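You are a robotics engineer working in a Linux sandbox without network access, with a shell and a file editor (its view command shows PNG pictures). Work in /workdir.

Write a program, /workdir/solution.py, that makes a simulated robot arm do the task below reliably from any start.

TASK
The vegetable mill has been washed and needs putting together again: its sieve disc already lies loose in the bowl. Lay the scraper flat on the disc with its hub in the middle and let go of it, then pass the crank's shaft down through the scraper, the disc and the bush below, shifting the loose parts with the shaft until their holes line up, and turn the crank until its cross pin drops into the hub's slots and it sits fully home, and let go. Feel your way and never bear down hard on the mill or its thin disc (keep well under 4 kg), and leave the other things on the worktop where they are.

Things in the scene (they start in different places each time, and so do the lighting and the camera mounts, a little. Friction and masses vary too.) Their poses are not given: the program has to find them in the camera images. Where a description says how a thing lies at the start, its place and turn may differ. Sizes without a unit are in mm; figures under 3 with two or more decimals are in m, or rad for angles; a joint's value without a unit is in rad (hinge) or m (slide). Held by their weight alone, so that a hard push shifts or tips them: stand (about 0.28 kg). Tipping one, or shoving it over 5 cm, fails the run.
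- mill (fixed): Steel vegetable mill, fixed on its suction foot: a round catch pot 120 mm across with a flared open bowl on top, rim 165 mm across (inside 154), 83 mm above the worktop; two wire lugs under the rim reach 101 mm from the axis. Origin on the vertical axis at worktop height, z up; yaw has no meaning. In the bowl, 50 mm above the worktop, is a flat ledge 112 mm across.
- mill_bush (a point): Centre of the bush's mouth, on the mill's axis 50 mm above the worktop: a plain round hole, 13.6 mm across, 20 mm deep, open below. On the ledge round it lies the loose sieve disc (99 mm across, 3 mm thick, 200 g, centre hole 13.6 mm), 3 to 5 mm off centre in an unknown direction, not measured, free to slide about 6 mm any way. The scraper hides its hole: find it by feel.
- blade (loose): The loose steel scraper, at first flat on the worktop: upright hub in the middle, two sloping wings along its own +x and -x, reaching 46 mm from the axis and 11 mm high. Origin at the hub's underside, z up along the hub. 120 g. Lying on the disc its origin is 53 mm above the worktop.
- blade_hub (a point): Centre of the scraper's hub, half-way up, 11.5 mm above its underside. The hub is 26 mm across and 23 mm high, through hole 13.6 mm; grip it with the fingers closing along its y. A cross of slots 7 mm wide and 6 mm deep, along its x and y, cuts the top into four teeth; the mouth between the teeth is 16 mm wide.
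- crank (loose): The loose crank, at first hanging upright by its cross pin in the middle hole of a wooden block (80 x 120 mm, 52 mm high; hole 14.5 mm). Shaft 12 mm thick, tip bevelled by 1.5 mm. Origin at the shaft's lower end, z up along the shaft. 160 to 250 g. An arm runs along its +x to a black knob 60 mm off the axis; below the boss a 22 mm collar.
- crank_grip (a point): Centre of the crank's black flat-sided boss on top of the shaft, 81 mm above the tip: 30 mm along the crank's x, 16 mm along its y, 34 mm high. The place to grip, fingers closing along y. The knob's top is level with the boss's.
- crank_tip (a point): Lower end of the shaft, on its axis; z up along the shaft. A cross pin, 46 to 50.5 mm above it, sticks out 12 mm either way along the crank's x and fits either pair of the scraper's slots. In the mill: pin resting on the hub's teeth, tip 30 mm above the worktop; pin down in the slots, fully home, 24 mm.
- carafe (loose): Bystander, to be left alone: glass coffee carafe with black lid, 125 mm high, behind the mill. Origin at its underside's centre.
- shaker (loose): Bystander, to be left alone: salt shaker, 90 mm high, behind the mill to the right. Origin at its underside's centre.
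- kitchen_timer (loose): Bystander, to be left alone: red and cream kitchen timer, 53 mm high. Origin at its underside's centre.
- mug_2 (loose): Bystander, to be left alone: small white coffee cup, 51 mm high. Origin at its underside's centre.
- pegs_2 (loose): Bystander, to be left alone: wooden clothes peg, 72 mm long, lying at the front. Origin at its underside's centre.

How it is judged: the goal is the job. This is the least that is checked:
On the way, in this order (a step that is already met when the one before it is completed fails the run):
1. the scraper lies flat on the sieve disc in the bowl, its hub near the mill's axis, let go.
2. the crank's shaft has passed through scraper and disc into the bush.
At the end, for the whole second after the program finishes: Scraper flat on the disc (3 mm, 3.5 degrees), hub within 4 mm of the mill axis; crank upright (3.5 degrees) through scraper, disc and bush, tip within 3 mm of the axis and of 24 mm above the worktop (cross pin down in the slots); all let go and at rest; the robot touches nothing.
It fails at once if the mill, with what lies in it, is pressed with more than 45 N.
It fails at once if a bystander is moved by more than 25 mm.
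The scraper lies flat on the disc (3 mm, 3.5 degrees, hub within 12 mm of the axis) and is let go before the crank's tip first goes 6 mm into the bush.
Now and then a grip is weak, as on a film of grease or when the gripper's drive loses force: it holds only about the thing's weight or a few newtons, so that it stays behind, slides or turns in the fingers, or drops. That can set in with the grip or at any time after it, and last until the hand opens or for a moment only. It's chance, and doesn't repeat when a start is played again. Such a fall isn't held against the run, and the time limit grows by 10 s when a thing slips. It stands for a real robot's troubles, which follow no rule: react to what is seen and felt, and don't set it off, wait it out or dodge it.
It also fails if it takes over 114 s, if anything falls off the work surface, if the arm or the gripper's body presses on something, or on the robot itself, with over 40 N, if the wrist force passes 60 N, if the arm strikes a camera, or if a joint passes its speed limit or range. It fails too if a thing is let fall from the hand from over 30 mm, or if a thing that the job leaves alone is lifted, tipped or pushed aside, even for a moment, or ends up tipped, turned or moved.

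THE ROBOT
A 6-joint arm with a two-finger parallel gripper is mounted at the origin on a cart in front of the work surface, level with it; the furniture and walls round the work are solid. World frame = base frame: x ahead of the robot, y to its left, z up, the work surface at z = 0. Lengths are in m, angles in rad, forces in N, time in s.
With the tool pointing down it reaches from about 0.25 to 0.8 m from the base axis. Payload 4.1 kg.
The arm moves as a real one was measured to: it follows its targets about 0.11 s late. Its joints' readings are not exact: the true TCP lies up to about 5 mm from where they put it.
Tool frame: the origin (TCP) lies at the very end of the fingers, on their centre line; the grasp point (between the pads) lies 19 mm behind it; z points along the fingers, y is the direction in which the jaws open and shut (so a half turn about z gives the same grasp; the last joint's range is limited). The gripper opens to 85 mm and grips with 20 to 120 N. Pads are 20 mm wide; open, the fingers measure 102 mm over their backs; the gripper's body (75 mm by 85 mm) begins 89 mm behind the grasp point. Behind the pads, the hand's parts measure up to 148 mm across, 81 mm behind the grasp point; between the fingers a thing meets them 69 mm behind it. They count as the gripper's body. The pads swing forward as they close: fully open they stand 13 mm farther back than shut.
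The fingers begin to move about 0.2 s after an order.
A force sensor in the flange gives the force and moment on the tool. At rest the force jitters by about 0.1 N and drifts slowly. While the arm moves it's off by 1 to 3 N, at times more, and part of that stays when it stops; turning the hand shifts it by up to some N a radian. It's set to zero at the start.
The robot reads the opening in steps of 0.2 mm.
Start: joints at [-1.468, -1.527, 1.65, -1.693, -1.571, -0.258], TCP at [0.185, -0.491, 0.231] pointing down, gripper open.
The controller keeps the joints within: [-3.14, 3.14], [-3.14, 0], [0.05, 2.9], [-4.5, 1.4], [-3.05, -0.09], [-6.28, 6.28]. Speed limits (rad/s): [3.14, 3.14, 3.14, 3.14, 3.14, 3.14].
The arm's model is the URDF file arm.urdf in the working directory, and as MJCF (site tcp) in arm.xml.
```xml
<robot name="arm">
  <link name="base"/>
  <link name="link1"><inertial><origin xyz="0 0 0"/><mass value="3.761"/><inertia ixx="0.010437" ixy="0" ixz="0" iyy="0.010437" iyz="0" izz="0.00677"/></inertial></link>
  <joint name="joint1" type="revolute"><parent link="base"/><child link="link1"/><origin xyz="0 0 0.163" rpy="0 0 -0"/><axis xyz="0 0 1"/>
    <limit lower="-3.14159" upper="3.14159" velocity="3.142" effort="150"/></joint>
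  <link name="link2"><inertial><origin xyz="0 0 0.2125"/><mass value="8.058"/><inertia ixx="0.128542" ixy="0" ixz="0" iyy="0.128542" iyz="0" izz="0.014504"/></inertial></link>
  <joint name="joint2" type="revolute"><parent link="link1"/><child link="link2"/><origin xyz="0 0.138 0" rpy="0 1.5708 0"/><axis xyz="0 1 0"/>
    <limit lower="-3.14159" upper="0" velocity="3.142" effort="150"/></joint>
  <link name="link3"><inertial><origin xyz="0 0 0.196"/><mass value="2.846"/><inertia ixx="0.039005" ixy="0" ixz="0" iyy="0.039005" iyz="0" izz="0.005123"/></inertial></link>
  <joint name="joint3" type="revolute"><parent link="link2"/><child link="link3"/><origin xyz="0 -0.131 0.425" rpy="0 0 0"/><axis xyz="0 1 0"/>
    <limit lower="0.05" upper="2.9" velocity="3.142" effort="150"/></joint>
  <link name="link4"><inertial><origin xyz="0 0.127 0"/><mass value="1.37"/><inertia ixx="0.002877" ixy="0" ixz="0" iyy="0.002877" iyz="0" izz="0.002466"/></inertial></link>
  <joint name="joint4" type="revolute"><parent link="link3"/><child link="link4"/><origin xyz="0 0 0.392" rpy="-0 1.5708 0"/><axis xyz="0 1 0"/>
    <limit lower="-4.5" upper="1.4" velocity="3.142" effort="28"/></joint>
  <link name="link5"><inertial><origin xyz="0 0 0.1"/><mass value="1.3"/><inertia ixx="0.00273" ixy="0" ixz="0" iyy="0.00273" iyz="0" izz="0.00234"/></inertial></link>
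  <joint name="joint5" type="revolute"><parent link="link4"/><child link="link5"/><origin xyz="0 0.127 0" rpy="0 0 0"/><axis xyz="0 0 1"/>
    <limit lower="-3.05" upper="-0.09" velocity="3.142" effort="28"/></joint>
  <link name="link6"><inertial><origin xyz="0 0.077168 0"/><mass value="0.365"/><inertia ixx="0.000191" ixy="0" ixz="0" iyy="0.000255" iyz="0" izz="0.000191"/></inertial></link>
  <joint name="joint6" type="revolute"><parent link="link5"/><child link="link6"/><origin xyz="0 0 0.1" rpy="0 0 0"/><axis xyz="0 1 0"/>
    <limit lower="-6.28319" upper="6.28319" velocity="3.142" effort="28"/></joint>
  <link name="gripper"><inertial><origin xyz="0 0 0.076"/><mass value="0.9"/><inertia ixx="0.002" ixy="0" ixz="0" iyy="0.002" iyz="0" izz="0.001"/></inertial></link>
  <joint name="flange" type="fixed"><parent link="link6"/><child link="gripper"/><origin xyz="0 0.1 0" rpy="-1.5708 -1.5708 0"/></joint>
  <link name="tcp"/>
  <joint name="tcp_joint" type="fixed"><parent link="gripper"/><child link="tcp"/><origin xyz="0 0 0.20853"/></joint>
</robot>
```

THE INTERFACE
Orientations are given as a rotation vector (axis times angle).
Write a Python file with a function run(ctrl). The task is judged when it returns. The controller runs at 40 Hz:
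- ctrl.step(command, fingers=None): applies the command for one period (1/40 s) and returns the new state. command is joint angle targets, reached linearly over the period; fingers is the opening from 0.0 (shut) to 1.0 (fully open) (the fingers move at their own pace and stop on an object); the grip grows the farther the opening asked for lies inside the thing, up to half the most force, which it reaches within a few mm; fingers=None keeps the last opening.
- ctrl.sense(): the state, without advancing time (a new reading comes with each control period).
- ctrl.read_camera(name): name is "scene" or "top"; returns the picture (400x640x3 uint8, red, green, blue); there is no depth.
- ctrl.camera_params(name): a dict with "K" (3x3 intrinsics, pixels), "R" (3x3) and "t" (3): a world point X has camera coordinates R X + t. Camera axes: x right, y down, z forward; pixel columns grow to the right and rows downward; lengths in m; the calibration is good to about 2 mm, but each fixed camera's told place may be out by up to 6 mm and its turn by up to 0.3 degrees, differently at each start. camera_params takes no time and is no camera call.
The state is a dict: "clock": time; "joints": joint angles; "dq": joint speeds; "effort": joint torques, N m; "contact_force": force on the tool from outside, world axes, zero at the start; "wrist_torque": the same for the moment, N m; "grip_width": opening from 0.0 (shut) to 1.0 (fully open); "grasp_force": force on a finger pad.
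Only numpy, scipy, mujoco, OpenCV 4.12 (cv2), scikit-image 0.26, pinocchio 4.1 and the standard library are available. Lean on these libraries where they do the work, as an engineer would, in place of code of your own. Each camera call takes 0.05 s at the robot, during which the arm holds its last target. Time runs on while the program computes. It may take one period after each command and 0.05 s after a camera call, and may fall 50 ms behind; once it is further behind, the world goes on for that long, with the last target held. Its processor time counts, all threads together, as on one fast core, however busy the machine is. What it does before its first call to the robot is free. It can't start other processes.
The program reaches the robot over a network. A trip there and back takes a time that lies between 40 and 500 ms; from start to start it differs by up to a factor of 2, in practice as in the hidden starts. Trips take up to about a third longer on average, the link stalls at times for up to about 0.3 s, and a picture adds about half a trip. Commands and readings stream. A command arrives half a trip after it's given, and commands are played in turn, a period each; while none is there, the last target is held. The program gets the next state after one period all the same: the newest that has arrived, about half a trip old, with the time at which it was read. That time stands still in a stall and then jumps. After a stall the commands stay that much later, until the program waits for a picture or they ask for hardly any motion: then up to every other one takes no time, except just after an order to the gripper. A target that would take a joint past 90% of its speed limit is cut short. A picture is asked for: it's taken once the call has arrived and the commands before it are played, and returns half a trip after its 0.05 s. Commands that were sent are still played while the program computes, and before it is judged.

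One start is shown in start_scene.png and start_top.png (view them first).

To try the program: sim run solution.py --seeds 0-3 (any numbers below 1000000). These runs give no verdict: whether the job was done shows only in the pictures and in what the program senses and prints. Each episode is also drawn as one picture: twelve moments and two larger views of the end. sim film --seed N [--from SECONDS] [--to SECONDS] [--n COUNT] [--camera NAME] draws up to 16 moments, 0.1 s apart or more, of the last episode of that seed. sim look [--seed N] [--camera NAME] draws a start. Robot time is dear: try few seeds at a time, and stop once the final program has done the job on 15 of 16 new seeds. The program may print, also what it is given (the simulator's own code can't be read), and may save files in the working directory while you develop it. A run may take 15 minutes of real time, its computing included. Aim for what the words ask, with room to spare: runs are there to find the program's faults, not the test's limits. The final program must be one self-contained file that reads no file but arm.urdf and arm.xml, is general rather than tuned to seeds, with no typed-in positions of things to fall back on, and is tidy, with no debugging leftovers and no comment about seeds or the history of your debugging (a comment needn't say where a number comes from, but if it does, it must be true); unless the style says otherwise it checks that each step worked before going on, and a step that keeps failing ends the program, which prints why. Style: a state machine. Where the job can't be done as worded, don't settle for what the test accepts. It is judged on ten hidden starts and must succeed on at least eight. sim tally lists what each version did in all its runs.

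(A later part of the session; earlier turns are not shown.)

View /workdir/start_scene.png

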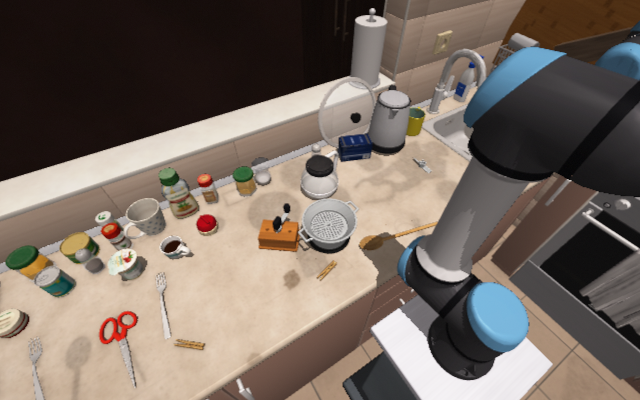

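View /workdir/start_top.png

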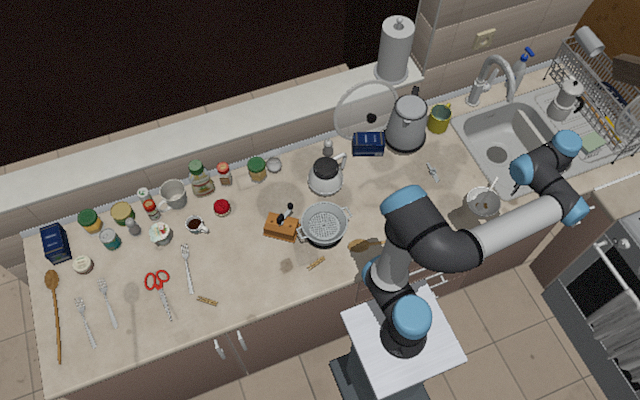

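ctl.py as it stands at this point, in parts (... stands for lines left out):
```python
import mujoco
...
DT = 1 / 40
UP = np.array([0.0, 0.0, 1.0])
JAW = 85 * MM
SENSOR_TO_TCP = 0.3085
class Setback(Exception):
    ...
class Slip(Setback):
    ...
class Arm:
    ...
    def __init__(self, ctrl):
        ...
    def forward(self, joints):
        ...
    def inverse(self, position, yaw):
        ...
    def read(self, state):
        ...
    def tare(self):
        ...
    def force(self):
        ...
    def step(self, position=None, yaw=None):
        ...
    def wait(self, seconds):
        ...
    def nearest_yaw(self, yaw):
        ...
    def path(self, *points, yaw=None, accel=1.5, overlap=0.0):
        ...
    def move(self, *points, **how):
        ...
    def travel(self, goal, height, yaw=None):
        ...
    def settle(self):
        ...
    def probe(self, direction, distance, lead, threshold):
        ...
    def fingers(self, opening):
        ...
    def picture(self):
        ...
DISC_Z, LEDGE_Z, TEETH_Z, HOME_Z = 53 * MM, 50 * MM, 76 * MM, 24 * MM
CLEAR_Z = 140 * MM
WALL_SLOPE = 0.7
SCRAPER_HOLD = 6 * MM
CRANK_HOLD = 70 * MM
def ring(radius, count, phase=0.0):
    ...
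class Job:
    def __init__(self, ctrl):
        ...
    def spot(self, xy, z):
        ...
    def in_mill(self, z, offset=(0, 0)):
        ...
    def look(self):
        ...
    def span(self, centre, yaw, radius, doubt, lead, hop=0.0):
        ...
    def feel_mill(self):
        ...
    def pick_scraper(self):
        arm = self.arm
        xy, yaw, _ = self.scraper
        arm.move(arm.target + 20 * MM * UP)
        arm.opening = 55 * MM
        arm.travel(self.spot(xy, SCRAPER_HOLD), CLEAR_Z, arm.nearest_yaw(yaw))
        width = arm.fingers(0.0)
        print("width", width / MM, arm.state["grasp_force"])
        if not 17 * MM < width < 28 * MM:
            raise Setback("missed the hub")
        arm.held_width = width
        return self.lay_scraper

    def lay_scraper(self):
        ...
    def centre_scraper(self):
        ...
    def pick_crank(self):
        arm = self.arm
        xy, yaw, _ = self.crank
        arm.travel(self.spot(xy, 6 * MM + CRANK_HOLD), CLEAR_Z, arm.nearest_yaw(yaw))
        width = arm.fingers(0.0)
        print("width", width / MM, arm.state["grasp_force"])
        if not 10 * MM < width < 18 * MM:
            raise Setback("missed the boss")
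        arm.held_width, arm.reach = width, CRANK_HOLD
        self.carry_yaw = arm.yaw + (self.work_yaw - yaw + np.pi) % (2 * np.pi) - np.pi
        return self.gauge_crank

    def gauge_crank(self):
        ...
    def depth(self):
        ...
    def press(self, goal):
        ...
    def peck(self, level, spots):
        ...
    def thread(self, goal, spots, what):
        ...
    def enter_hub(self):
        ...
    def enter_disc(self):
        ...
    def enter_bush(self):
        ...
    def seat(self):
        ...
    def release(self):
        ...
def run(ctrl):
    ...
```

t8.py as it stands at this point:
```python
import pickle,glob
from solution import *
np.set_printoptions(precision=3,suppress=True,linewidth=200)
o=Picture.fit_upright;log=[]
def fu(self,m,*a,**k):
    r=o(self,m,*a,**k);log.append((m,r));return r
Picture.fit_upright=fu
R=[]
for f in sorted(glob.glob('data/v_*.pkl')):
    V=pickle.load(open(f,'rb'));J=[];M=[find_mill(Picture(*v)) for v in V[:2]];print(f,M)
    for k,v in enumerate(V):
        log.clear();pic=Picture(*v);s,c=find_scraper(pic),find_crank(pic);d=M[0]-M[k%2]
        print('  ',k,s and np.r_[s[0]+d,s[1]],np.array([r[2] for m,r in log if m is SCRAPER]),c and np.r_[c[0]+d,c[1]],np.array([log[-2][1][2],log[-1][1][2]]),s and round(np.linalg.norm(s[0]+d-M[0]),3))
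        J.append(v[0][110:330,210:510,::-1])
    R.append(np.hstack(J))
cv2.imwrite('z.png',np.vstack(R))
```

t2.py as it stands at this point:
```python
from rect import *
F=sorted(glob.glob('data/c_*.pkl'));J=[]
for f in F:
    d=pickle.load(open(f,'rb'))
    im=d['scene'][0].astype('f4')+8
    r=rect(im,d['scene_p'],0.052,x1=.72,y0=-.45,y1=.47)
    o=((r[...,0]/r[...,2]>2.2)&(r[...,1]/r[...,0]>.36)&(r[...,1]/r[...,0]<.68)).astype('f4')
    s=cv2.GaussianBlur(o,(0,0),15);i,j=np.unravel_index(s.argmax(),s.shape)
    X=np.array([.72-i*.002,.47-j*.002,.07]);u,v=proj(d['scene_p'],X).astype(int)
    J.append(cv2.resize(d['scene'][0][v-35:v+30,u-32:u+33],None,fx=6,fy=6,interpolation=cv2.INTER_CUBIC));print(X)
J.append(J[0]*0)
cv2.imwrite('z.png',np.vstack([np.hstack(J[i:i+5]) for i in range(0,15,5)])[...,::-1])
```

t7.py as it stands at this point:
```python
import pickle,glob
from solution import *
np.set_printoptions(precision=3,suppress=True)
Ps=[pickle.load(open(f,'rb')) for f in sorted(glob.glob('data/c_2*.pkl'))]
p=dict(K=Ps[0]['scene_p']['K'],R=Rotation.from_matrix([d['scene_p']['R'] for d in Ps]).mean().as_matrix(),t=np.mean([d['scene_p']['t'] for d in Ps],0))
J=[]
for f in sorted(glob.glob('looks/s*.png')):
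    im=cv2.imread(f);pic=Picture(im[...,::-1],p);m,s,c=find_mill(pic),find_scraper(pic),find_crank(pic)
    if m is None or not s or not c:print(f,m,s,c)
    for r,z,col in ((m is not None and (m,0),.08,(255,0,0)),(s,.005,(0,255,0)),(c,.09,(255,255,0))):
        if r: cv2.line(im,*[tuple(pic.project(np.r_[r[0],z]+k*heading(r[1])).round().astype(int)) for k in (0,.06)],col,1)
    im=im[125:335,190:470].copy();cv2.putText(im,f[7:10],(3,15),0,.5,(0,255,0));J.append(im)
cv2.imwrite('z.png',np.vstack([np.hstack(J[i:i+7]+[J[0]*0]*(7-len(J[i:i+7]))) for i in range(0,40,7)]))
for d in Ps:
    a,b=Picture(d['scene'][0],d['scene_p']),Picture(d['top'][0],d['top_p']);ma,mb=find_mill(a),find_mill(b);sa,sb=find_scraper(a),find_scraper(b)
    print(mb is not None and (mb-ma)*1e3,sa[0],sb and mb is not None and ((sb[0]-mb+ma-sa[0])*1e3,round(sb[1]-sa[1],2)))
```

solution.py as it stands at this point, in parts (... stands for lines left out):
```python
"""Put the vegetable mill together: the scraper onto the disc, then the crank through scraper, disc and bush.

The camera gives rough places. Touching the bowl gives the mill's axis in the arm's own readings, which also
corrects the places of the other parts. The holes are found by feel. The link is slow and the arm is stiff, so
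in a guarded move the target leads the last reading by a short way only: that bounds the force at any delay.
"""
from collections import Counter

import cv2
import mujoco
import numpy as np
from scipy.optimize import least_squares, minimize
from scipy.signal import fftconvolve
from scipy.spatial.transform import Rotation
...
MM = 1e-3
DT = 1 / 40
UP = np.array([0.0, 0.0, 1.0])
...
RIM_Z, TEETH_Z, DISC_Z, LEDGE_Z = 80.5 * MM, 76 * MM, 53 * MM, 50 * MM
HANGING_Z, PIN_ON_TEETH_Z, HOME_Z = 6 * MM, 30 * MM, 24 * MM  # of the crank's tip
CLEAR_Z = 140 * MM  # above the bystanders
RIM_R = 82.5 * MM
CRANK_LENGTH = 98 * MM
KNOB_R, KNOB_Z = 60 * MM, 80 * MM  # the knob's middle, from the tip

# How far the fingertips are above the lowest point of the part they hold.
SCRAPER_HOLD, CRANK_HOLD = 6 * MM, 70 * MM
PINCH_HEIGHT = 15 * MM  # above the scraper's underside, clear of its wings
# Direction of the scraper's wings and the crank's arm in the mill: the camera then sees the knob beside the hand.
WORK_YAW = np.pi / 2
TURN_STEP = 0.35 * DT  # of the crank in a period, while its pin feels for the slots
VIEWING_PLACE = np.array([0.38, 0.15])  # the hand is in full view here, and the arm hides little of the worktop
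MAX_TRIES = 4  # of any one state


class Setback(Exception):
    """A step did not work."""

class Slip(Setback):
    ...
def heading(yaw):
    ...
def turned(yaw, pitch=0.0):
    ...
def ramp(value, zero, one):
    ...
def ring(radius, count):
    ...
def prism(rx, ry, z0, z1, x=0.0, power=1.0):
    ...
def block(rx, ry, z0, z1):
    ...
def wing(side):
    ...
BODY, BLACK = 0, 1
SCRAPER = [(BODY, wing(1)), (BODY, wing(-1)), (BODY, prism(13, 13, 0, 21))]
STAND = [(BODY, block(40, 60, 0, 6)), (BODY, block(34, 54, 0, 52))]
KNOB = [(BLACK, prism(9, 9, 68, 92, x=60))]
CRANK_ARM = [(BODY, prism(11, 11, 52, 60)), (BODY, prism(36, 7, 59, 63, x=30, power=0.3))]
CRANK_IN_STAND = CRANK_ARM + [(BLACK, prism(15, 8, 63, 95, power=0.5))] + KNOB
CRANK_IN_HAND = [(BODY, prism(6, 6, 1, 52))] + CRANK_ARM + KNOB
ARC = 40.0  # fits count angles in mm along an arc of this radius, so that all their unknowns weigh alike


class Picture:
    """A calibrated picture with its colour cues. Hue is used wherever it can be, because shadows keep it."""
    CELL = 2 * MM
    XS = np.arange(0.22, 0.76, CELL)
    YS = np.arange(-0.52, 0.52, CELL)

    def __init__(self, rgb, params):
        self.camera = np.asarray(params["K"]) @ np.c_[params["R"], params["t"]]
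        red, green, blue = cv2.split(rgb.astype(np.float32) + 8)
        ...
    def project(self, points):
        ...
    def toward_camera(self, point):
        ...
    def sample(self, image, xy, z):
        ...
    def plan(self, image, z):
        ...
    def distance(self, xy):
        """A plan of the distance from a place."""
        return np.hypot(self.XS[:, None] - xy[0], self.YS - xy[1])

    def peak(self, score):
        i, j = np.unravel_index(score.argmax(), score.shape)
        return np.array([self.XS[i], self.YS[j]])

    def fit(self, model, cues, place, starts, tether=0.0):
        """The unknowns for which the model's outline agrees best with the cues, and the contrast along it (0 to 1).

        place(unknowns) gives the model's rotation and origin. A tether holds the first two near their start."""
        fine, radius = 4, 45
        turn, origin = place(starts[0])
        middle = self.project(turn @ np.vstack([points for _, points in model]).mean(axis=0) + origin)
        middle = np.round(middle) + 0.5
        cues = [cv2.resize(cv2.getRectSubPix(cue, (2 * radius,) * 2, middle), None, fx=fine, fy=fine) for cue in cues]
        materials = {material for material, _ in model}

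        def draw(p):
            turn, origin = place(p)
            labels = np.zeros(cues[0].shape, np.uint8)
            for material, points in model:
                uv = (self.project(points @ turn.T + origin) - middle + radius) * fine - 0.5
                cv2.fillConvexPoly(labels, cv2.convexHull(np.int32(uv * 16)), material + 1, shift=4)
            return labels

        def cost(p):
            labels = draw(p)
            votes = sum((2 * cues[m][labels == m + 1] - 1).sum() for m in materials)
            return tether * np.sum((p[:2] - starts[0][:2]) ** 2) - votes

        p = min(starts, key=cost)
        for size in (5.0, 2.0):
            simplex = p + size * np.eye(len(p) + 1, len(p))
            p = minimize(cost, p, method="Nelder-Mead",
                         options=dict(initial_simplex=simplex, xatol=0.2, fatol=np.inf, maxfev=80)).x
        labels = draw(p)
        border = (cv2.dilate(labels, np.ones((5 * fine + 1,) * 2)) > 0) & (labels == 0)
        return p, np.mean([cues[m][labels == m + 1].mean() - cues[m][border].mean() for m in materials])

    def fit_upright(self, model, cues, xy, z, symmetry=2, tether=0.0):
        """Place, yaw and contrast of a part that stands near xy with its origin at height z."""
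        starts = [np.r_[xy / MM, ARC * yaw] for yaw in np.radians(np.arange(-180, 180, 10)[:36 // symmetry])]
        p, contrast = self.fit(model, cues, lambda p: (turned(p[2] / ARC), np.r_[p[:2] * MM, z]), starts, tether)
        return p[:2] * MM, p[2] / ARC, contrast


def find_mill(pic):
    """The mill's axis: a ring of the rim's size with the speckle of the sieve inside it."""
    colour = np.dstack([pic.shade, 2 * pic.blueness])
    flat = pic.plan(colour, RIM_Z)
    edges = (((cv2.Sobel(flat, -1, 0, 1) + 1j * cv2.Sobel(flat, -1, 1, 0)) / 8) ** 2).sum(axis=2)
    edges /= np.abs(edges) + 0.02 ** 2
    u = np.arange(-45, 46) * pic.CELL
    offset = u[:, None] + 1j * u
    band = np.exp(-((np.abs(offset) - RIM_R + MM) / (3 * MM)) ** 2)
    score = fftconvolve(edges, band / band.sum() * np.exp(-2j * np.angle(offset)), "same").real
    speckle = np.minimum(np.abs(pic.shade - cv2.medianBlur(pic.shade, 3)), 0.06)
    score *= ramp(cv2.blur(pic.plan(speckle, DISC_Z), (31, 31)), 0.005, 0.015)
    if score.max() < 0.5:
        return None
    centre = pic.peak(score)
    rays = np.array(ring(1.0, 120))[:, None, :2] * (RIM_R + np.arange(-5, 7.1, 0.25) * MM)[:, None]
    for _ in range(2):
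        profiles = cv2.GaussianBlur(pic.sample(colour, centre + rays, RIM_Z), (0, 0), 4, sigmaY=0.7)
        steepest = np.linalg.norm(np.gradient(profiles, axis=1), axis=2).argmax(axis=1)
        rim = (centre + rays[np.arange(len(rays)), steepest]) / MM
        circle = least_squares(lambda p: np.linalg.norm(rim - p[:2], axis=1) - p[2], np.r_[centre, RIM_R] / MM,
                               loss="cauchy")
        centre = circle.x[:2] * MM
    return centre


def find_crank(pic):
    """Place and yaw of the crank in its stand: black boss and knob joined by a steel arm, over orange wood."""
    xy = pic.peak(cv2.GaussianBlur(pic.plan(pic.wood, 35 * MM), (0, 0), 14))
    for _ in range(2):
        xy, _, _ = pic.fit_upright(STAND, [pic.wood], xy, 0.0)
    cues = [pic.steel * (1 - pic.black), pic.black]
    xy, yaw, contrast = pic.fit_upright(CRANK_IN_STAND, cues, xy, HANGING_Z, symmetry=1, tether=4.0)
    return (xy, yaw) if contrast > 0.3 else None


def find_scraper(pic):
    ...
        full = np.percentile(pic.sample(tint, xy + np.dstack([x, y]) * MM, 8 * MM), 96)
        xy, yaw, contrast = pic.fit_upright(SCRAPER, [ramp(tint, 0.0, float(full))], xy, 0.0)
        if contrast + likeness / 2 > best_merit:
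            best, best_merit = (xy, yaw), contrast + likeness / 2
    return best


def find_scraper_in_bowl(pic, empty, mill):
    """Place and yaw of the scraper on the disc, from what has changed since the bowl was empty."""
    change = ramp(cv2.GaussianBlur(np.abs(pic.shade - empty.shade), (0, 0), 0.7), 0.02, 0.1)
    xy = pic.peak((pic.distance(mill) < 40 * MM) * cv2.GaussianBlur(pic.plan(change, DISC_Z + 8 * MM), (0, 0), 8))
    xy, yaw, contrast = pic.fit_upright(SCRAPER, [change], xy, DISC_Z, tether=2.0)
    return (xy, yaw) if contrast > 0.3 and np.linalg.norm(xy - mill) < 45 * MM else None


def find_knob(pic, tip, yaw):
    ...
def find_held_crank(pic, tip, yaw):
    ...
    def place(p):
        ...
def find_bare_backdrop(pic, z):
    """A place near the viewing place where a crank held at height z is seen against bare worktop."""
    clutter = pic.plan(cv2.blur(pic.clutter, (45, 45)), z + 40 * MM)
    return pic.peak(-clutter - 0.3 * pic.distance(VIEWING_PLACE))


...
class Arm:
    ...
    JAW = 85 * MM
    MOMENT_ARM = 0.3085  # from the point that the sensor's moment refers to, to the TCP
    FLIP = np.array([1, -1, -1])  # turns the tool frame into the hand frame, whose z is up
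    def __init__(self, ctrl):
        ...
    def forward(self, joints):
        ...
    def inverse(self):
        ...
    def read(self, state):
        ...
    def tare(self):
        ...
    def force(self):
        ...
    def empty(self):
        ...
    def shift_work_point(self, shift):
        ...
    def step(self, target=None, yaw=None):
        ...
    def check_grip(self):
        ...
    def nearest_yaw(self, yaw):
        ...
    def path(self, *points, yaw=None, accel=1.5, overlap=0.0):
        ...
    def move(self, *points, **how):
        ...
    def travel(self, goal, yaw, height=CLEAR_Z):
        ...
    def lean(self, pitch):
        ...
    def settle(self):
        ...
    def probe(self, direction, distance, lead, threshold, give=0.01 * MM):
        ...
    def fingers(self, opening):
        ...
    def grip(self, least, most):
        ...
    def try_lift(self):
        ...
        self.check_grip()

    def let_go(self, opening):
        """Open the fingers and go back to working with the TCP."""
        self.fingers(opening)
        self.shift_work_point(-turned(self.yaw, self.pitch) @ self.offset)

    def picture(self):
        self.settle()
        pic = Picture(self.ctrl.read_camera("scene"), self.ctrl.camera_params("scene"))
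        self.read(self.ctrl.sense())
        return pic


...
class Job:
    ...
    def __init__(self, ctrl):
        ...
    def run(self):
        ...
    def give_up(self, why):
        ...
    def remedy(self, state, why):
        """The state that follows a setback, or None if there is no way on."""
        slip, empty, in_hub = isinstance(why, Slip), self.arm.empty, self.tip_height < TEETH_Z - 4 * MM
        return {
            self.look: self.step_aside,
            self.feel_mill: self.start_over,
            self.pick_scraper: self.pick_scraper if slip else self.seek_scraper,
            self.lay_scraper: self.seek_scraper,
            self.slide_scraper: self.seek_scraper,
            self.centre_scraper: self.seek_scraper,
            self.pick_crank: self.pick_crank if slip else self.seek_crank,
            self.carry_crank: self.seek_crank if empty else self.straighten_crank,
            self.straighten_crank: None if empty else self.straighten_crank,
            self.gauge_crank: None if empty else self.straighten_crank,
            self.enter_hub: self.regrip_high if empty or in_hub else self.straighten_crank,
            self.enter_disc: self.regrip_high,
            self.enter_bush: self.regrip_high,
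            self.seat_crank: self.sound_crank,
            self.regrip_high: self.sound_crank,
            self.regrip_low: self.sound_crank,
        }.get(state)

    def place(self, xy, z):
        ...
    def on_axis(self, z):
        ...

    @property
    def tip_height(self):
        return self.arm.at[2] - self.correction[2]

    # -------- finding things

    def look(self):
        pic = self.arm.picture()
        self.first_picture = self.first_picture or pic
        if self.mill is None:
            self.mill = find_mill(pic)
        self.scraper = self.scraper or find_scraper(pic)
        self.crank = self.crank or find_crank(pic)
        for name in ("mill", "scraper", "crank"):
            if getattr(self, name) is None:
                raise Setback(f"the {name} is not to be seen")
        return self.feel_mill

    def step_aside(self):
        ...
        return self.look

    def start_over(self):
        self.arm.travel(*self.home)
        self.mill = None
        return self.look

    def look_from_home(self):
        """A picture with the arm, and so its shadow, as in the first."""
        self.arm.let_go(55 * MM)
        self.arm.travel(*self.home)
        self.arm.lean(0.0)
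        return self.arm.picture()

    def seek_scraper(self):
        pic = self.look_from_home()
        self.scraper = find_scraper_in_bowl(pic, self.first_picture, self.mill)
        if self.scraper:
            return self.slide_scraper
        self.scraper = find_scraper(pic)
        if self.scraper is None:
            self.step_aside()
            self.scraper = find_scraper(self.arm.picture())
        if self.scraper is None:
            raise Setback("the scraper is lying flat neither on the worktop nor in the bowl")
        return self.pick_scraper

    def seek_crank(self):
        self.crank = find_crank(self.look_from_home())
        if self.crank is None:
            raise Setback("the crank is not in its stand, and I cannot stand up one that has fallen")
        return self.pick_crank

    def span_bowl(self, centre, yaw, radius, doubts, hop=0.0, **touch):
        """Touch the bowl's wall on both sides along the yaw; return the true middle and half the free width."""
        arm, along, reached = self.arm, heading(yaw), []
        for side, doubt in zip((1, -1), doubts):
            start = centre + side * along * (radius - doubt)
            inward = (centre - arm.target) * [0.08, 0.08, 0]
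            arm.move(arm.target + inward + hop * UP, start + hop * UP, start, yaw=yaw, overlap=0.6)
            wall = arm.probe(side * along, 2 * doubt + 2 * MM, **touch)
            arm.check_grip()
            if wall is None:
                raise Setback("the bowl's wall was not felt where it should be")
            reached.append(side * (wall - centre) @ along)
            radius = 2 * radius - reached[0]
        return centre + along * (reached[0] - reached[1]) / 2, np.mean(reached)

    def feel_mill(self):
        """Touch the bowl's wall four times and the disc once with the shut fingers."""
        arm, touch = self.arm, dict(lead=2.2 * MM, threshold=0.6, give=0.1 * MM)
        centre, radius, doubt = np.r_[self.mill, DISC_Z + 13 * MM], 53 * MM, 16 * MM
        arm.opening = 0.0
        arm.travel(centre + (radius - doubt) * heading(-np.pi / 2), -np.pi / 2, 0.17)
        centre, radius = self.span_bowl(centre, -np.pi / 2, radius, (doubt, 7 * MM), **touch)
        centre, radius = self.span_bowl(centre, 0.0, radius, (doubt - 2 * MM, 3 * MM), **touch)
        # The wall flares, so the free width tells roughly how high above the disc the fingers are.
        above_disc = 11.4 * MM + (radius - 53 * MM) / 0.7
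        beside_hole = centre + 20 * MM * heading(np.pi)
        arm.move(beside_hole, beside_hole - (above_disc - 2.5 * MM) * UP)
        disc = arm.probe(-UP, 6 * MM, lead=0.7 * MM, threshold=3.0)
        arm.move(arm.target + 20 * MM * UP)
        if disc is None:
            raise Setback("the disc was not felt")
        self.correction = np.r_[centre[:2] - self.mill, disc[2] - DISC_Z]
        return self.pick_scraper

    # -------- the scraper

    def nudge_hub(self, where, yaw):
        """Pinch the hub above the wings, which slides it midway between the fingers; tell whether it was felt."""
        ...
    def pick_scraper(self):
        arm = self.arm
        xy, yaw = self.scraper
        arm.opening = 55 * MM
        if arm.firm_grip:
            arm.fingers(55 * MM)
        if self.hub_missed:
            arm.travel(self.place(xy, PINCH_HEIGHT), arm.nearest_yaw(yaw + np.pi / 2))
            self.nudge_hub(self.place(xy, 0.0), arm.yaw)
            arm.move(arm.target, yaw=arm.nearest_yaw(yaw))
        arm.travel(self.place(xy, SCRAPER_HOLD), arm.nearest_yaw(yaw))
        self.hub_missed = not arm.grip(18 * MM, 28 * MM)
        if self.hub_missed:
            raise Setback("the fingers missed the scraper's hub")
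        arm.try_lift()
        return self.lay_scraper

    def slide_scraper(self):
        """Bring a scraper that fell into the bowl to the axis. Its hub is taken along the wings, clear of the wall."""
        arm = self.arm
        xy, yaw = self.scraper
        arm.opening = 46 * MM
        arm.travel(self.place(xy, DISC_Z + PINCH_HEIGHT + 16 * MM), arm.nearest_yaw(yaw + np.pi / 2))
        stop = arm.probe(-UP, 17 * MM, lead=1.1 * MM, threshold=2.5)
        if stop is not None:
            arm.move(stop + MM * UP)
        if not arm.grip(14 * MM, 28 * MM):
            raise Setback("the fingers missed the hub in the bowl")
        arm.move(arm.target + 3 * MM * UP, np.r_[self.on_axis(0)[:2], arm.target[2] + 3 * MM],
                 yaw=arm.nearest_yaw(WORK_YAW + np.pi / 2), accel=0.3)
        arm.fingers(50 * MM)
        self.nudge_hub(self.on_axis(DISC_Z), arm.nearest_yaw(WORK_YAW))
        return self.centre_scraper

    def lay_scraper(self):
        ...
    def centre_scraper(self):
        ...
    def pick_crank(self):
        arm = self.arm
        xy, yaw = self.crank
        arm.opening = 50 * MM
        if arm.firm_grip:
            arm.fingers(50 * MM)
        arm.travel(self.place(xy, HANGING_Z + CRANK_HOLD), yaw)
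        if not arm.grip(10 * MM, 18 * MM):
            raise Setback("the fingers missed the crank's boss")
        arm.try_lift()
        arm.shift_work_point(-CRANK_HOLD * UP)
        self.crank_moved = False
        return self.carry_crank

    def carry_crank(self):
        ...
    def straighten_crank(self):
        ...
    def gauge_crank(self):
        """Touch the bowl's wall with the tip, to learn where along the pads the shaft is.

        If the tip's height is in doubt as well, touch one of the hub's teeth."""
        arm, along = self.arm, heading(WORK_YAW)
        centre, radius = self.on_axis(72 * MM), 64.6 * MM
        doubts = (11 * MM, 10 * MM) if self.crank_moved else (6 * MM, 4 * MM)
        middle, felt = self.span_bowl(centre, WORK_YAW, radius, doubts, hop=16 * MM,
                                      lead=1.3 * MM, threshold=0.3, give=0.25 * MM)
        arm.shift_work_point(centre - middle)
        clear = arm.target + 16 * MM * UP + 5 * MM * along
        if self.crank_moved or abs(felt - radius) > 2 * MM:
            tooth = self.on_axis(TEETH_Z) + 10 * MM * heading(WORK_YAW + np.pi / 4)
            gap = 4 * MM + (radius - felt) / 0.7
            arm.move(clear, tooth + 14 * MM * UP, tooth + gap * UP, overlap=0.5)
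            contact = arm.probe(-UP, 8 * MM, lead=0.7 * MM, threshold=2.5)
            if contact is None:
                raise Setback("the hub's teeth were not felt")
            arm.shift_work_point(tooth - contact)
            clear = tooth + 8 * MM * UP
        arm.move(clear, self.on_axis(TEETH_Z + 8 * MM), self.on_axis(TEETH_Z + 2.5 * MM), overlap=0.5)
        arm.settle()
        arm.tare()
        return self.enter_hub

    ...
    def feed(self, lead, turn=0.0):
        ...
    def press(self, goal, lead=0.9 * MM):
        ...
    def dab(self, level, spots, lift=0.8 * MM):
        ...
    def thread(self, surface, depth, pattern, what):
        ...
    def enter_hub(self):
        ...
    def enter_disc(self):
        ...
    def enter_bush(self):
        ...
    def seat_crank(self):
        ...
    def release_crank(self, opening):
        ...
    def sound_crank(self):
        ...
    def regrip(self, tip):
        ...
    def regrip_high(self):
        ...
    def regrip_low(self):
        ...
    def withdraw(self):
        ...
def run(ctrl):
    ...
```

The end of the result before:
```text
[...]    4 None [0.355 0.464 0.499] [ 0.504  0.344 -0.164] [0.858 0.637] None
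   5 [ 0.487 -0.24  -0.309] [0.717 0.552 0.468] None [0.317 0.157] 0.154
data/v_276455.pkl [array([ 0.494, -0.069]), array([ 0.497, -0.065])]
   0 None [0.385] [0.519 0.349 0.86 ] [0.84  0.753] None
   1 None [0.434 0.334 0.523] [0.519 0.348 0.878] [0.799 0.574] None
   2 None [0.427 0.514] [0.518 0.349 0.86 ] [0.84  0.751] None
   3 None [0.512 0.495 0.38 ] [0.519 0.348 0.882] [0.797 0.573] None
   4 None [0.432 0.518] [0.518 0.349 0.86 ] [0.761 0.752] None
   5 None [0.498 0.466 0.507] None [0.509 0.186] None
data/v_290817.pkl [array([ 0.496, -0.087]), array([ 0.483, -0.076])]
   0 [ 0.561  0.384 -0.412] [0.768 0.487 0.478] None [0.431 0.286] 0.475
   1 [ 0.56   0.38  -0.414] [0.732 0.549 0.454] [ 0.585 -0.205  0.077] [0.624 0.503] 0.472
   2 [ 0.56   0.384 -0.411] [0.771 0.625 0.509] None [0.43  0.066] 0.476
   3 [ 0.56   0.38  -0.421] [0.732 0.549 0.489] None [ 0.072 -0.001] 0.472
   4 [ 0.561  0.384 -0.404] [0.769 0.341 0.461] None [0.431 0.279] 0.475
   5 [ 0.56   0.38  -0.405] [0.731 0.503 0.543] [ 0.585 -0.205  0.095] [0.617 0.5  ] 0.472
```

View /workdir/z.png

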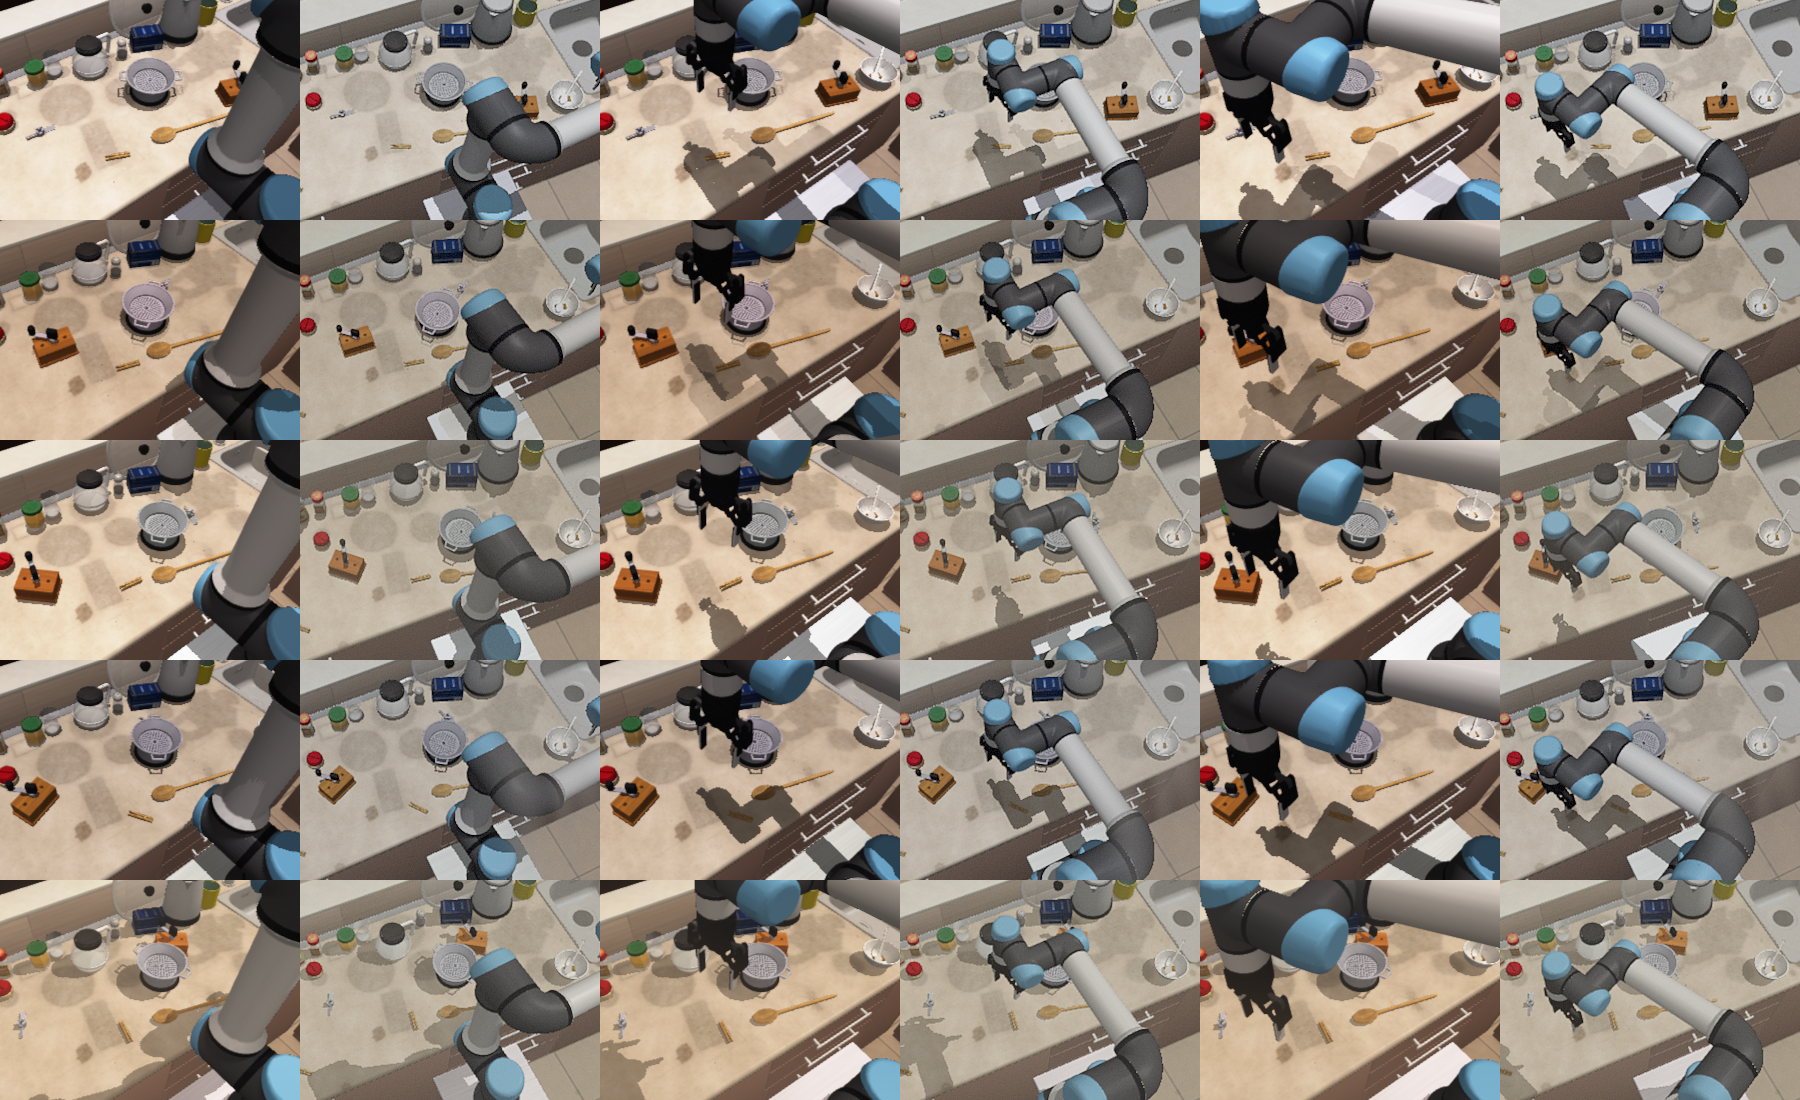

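```bash
cd /workdir; cp solution.py v1.py; python - <<'E'
s=open('solution.py').read()
def rep(a,b):
    global s
    assert s.count(a)==1,(a,s.count(a))
    s=s.replace(a,b)
def between(a,b,new):
    global s
    i=s.index(a);j=s.index(b,i);s=s[:i]+new+s[j:]
rep("from collections import Counter","from collections import Counter, namedtuple")
rep("VIEWING_PLACE = np.array([0.38, 0.15])  # the hand is in full view here, and the arm hides little of the worktop","""SHOWING_PLACE = np.array([0.38, 0.15])  # the scene camera has a clear view of the hand here
ASIDE = np.array([0.33, 0.31, 0.23])  # with the hand here, both cameras see what the arm hides at the start""")
rep("pic.distance(VIEWING_PLACE)","pic.distance(SHOWING_PLACE)");rep("near the viewing place","near the showing place")
rep("KNOB = [","MILL_OUTLINE = [prism(86, 86, 77, 84), np.vstack([prism(82, 82, 80, 80), prism(64, 64, 0, 0)])]\nKNOB = [")
rep("""

class Picture:""","""

# A part's place and yaw. The merit is below 0 for no match, and 1 or more for a match that needs no second look.
Sighting = namedtuple("Sighting", "xy yaw merit", defaults=(None, None, -np.inf))


class Picture:""")
rep("    def fit(self, model, cues, place, starts, tether=0.0):",'''    def behind_mill(self, mill):
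        """A mask of the pixels that the mill covers."""
        mask = np.zeros_like(self.shade)
        for points in MILL_OUTLINE:
            cv2.fillConvexPoly(mask, cv2.convexHull(np.int32(np.round(self.project(points + np.r_[mill, 0])))), 1)
        return mask

    def fit(self, model, cues, place, starts, tether=0.0, hidden=None):''')
rep("""A tether holds the first two near their start.\"\"\"""","""A tether holds the first two near their start.
        Pixels in the mask `hidden` count neither for nor against.\"\"\"""")
between("        cues = [cv2.resize(cv2.getRectSubPix","        materials =","""        hidden, *cues = (cv2.resize(cv2.getRectSubPix(image, (2 * radius,) * 2, middle), None, fx=fine, fy=fine)
                         for image in (np.zeros_like(self.shade) if hidden is None else hidden, *cues))
        votes = [(2 * cue - 1) * (1 - hidden) for cue in cues]
""")
between("            labels = draw(p)\n            votes =","        p = min(starts","""            labels = draw(p)
            return tether * np.sum((p[:2] - starts[0][:2]) ** 2) - sum(votes[m][labels == m + 1].sum() for m in materials)

""".replace("""            return tether * np.sum((p[:2] - starts[0][:2]) ** 2) - sum(votes[m][labels == m + 1].sum() for m in materials)""","""            agreement = sum(votes[m][labels == m + 1].sum() for m in materials)
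            return tether * np.sum((p[:2] - starts[0][:2]) ** 2) - agreement"""))
between("        border = (cv2.dilate","def find_mill",'''        border = (cv2.dilate(labels, np.ones((5 * fine + 1,) * 2)) > 0) & (labels == 0) & (hidden < 0.5)
        if hidden[labels > 0].mean() > 0.45:
            return p, 0.0
        labels[hidden >= 0.5] = 0
        return p, np.mean([cues[m][labels == m + 1].mean() - cues[m][border].mean() for m in materials])

    def fit_upright(self, model, cues, xy, z, symmetry=2, **options):
        """Place, yaw and contrast of a part that stands near xy with its origin at height z."""
        starts = [np.r_[xy / MM, ARC * yaw] for yaw in np.radians(np.arange(-180, 180, 10)[:36 // symmetry])]
        p, contrast = self.fit(model, cues, lambda p: (turned(p[2] / ARC), np.r_[p[:2] * MM, z]), starts, **options)
        return p[:2] * MM, p[2] / ARC, contrast


''')
between("def find_crank(","def find_scraper_in_bowl",'''def find_crank(pic, mill):
    """The crank in its stand: black boss and knob joined by a steel arm, over orange wood."""
    xy = pic.peak(cv2.GaussianBlur(pic.plan(pic.wood, 35 * MM), (0, 0), 14))
    for _ in range(2):
        xy, _, stand = pic.fit_upright(STAND, [pic.wood], xy, 0.0, hidden=pic.behind_mill(mill))
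    cues = [pic.steel * (1 - pic.black), pic.black]
    xy, yaw, crank = pic.fit_upright(CRANK_IN_STAND, cues, xy, HANGING_Z, symmetry=1, tether=4.0)
    return Sighting(xy, yaw, min((crank - 0.3) / 0.2, (stand - 0.4) / 0.3))


def find_scraper(pic, mill):
    """The scraper on the worktop: a bluish bar with bare worktop all round it."""
    hidden = pic.behind_mill(mill)
    blueness = pic.blueness * (1 - hidden)
    backdrop = cv2.medianBlur(np.clip(128 + 200 * blueness, 0, 255).astype(np.uint8), 35)
    tint = blueness - (backdrop.astype(np.float32) - 127.5) / 200
    tint *= ramp(blueness, 0.7, 0.5) * ramp(pic.brightness, 0.2, 0.35) * (1 - pic.black)
    steel, clutter = (pic.plan(cv2.GaussianBlur(cue, (3, 3), 0.5), 8 * MM)[::2, ::2]
                      for cue in (np.maximum(ramp(tint, 0.03, 0.13), 0.3 * hidden), pic.clutter * (1 - hidden)))
    x, y = np.mgrid[-68:69:4, -68:69:4]
    scores = []
    for yaw in np.radians(np.arange(0, 180, 15)):
        along, across = np.abs(x * np.cos(yaw) + y * np.sin(yaw)), np.abs(y * np.cos(yaw) - x * np.sin(yaw))
        inside = (along < 44) & (across < 7)
        around = (along < 64) & (across < 36) & ((along > 54) | (across > 20))
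        scores.append(fftconvolve(steel, inside / inside.sum(), "same")
                      - fftconvolve(clutter, 1.5 * around / around.sum(), "same"))
    score = cv2.resize(np.max(scores, axis=0), None, fx=2, fy=2)
    # The crank's arm, the robot's shoulder and the mill's lugs look like such a bar too.
    score[cv2.blur(pic.plan(pic.wood, 8 * MM), (45, 45)) > 0.2] = 0
    score[(pic.distance([0, 0]) < 0.29) | (pic.distance(mill) < RIM_R)] = 0
    best = Sighting()
    for _ in range(4):
        xy, likeness = pic.peak(score), score.max()
        if likeness < 0.4:
            break
        score[pic.distance(xy) < 40 * MM] = 0
        full = np.percentile(pic.sample(tint, xy + np.dstack([x, y]) * MM, 8 * MM), 96)
        xy, yaw, contrast = pic.fit_upright(SCRAPER, [ramp(tint, 0.0, max(float(full), 0.05))], xy, 0.0, hidden=hidden)
        best = max(best, Sighting(xy, yaw, (contrast + likeness / 2 - 0.85) / 0.15), key=lambda s: s.merit)
    return best


''')
rep("return (xy, yaw) if contrast > 0.3 and np.linalg.norm(xy - mill) < 45 * MM else None","return Sighting(xy, yaw, (contrast - 0.3) / 0.3) if np.linalg.norm(xy - mill) < 45 * MM else Sighting()")
rep('"""Place and yaw of the scraper on the disc,','"""The scraper on the disc,')
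rep("def picture(self):","def picture(self, camera=\"scene\"):")
rep('self.ctrl.read_camera("scene"), self.ctrl.camera_params("scene")','self.ctrl.read_camera(camera), self.ctrl.camera_params(camera)')
between("    def look(self):","    def span_bowl",'''    def look_from_home(self):
        """A picture with the arm, and so its shadow, where it was at the start."""
        if np.linalg.norm(self.arm.target - self.home[0]) > MM:
            self.arm.let_go(55 * MM)
            self.arm.travel(*self.home)
            self.arm.lean(0.0)
        return self.arm.picture()

    def views(self, pic):
        """The given picture from home and then, on demand, others; each with the mill's axis as its camera has it."""
        yield pic, self.mill
        pic = self.arm.picture("top")
        mill = find_mill(pic)
        if mill is None or np.linalg.norm(mill - self.mill) > 25 * MM:
            mill = self.mill
        yield pic, mill
        self.arm.travel(ASIDE, self.arm.yaw)
        yield self.arm.picture(), self.mill
        yield self.arm.picture("top"), mill

    def search(self, pic, *finders):
        """The best sighting of each part, in the scene camera's terms. Further views are taken while in doubt."""
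        best = [Sighting()] * len(finders)
        for pic, mill in self.views(pic):
            for i, find in enumerate(finders):
                if best[i].merit < 1 and (seen := find(pic, mill)).merit > best[i].merit:
                    best[i] = seen._replace(xy=seen.xy + self.mill - mill)
            if all(seen.merit >= 1 for seen in best):
                break
        return best

    def look(self):
        self.first_picture = self.look_from_home()
        self.mill = find_mill(self.first_picture)
        if self.mill is None:
            raise Setback("the mill is not to be seen")
        self.scraper, self.crank = self.search(self.first_picture, find_scraper, find_crank)
        for name, seen in (("scraper", self.scraper), ("crank", self.crank)):
            if seen.merit < 0:
                raise Setback(f"the {name} is not to be seen")
        return self.feel_mill

    def seek_scraper(self):
        pic = self.look_from_home()
        self.scraper = find_scraper_in_bowl(pic, self.first_picture, self.mill)
        if self.scraper.merit >= 0:
            return self.slide_scraper
        self.scraper, = self.search(pic, find_scraper)
        if self.scraper.merit < 0:
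            raise Setback("the scraper is lying flat neither on the worktop nor in the bowl")
        return self.pick_scraper

    def seek_crank(self):
        self.crank, = self.search(self.look_from_home(), find_crank)
        if self.crank.merit < 0:
            raise Setback("the crank is not in its stand, and I cannot stand up one that has fallen")
        return self.pick_crank

''')
rep("self.look: self.step_aside,\n            self.feel_mill: self.start_over,","self.look: self.look,\n            self.feel_mill: self.look,")
s=s.replace("xy, yaw = self.scraper","xy, yaw, _ = self.scraper").replace("xy, yaw = self.crank","xy, yaw, _ = self.crank")
rep("centre, radius = self.on_axis(72 * MM), 64.6 * MM","centre, radius = self.on_axis(75 * MM), 66.7 * MM  # high enough for the crank's arm to clear the bystanders")
rep("hop=16 * MM,","hop=13 * MM,");rep("arm.target + 16 * MM * UP + 5 * MM * along","arm.target + 13 * MM * UP + 5 * MM * along")
open('solution.py','w').write(s)
E
cat > t8.py <<'E'
import pickle,glob,time
from solution import *
np.set_printoptions(precision=3,suppress=True,linewidth=200)
for f in sorted(glob.glob('data/v_*.pkl')):
    V=pickle.load(open(f,'rb'));M=[find_mill(Picture(*v)) for v in V[:2]];print(f,M)
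    for k in (0,1,4,5):
        t=time.process_time();pic=Picture(*V[k]);m=M[k%2];s,c=find_scraper(pic,m),find_crank(pic,m);d=M[0]-m
        print('  ',k,s.xy is not None and np.r_[s[0]+d,s[1:]],np.r_[c[0]+d,c[1:]],s.xy is not None and round(np.linalg.norm(s[0]-m),3),round(time.process_time()-t,2))
Ps=[pickle.load(open(f,'rb')) for f in sorted(glob.glob('data/c_*.pkl'))]
p=dict(K=Ps[0]['scene_p']['K'],R=Rotation.from_matrix([d['scene_p']['R'] for d in Ps]).mean().as_matrix(),t=np.mean([d['scene_p']['t'] for d in Ps],0))
import v1
for n,im,q in [(i,d['scene'][0],d['scene_p']) for i,d in enumerate(Ps)]+[(f[7:10],cv2.imread(f)[...,::-1],p) for f in sorted(glob.glob('looks/s*.png'))]:
    pic=Picture(im,q);m=find_mill(pic);s,c=find_scraper(pic,m),find_crank(pic,m);o=v1.find_scraper(v1.Picture(im,q))
    print(n,'%.2f %.2f'%(s.merit,c.merit),o and round(np.linalg.norm(o[0]-s.xy)*1e3,1),s.xy is not None and round(np.linalg.norm(s.xy-m),3),round(np.linalg.norm(c.xy-m),3),end=' | ')
E
python t8.py
```

```text
data/v_241069.pkl [array([ 0.514, -0.069]), array([ 0.517, -0.078])]
   0 [ 0.555  0.316 -1.635  1.554] [ 0.368 -0.288 -1.061 -0.912] 0.387 0.74
   1 [ 0.557  0.317 -1.663  1.223] [ 0.357 -0.35   2.069 -1.276] 0.388 0.75
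   4 [ 0.314 -0.465 -2.544 -1.255] [ 0.339 -0.307 -0.471  1.509] 0.444 0.5
   5 [ 0.639 -0.021 -1.875  0.429] [ 0.339 -0.308 -0.471  1.044] 0.134 0.7
data/v_254210.pkl [array([ 0.468, -0.035]), array([ 0.47, -0.05])]
   0 [ 0.72   0.048 -2.086 -1.617] [0.505 0.273 0.823 1.432] 0.265 0.68
   1 [ 0.549 -0.176 -0.959  0.471] [0.504 0.272 0.852 1.299] 0.163 0.35
   4 [ 0.348 -0.463 -0.457 -0.482] [ 0.527  0.282  0.389 -0.486] 0.445 0.36
   5 [ 0.55  -0.177 -0.974  1.748] [ 0.523  0.296  2.851 -1.056] 0.164 0.38
data/v_275969.pkl [array([ 0.474, -0.086]), array([ 0.468, -0.083])]
   0 [ 0.488 -0.239 -0.337  2.064] [ 0.504  0.344 -0.163  1.581] 0.153 0.34
   1 [ 0.361 -0.456 -0.487 -0.723] [ 0.506  0.342 -0.171  0.112] 0.386 0.33
   4 [ 0.487 -0.239 -0.326  2.091] [ 0.504  0.344 -0.164  1.528] 0.153 0.31
   5 [ 0.487 -0.24  -0.314  1.863] [ 0.513  0.356 -0.491 -0.714] 0.154 0.33
data/v_276455.pkl [array([ 0.494, -0.069]), array([ 0.497, -0.065])]
   0 [ 0.719  0.05  -2.084 -1.545] [0.519 0.349 0.86  1.466] 0.254 0.25
   1 [ 0.726  0.057 -2.292 -1.138] [0.519 0.348 0.878 1.33 ] 0.264 0.42
   4 [ 0.347 -0.451 -3.247 -0.616] [0.518 0.349 0.86  1.205] 0.409 0.28
   5 [ 0.619 -0.014 -1.925  0.021] [ 0.521  0.363 -1.824 -0.571] 0.136 0.33
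data/v_290817.pkl [array([ 0.496, -0.087]), array([ 0.483, -0.076])]
   0 [ 0.561  0.384 -0.412  2.294] [ 0.564 -0.197 -0.671 -1.333] 0.475 0.56
   1 [ 0.56   0.38  -0.414  1.738] [ 0.584 -0.204  0.058  0.991] 0.472 0.3
   4 [ 0.561  0.384 -0.404  2.315] [ 0.563 -0.196 -0.645 -1.333] 0.475 0.32
   5 [ 0.56   0.38  -0.405  1.727] [ 0.584 -0.204  0.07   0.968] 0.472 0.32
0 1.75 1.46 0.0 0.369 0.188 | 1 2.20 1.06 0.0 0.255 0.339 | 2 2.71 1.22 0.0 0.223 0.246 | 3 1.29 1.47 0.0 0.191 0.51 | 4 1.94 1.53 0.0 0.28 0.424 | 5 1.49 1.42 0.0 0.29 0.332 | 6 2.32 1.06 0.0 0.264 0.257 | 7 2.14 1.52 0.0 0.317 0.389 | 8 1.22 0.70 0.0 0.189 0.345 | 9 2.20 1.39 0.0 0.323 0.218 | 10 2.35 1.34 0.0 0.502 0.184 | 11 1.73 1.56 0.0 0.379 0.342 | 12 1.47 1.21 0.0 0.354 0.345 | 13 2.10 1.29 0.0 0.371 0.225 | 14 -0.33 1.49 None 0.284 0.391 | 200 1.56 1.57 0.1 0.143 0.512 | 201 1.55 1.39 0.0 0.46 0.258 | 202 1.77 1.58 0.0 0.507 0.268 | 203 2.24 1.32 0.0 0.464 0.243 | 204 2.46 1.48 0.0 0.268 0.35 | 205 2.41 1.18 0.0 0.556 0.22 | 206 1.97 0.89 0.0 0.345 0.217 | 207 1.89 1.26 0.5 0.131 0.28 | 208 1.29 1.26 0.0 0.385 0.382 | 209 -0.61 1.53 None 0.192 0.348 | 210 -0.51 1.39 None 0.272 0.316 | 211 2.29 1.42 0.0 0.151 0.376 | 212 2.29 1.16 0.0 0.492 0.165 | 213 2.03 1.21 0.0 0.267 0.377 | 214 0.33 0.72 0.0 0.308 0.272 | 215 1.89 1.47 0.0 0.282 0.309 | 216 2.30 1.35 0.0 0.138 0.375 | 217 -1.23 1.46 None 0.254 0.423 | 218 2.78 1.52 0.0 0.211 0.28 | 219 1.57 0.92 0.0 0.47 0.269 | 220 1.83 1.40 0.0 0.457 0.261 | 221 2.03 1.45 0.0 0.356 0.269 | 222 2.51 1.38 0.0 0.24 0.292 | 223 1.59 1.48 0.0 0.311 0.44 | 224 2.00 1.59 1.0 0.149 0.43 | 225 2.10 1.42 0.0 0.419 0.237 | 226 1.98 1.48 0.5 0.204 0.46 | 227 2.45 1.38 0.0 0.363 0.346 | 228 1.78 1.21 0.0 0.336 0.264 | 229 2.21 -1.33 0.0 0.466 0.125 | 230 1.78 1.15 0.0 0.231 0.208 | 231 2.26 1.22 0.0 0.223 0.293 | 232 2.22 1.16 0.0 0.444 0.187 | 233 2.33 1.17 0.0 0.472 0.293 | 234 2.33 1.38 0.0 0.288 0.243 | 235 2.12 1.35 0.0 0.269 0.532 | 236 2.09 1.58 0.0 0.359 0.309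 | 237 2.17 1.49 0.0 0.296 0.329 | 238 2.48 1.56 0.0 0.402 0.156 | 239 1.50 -0.87 0.0 0.384 0.263 |
```

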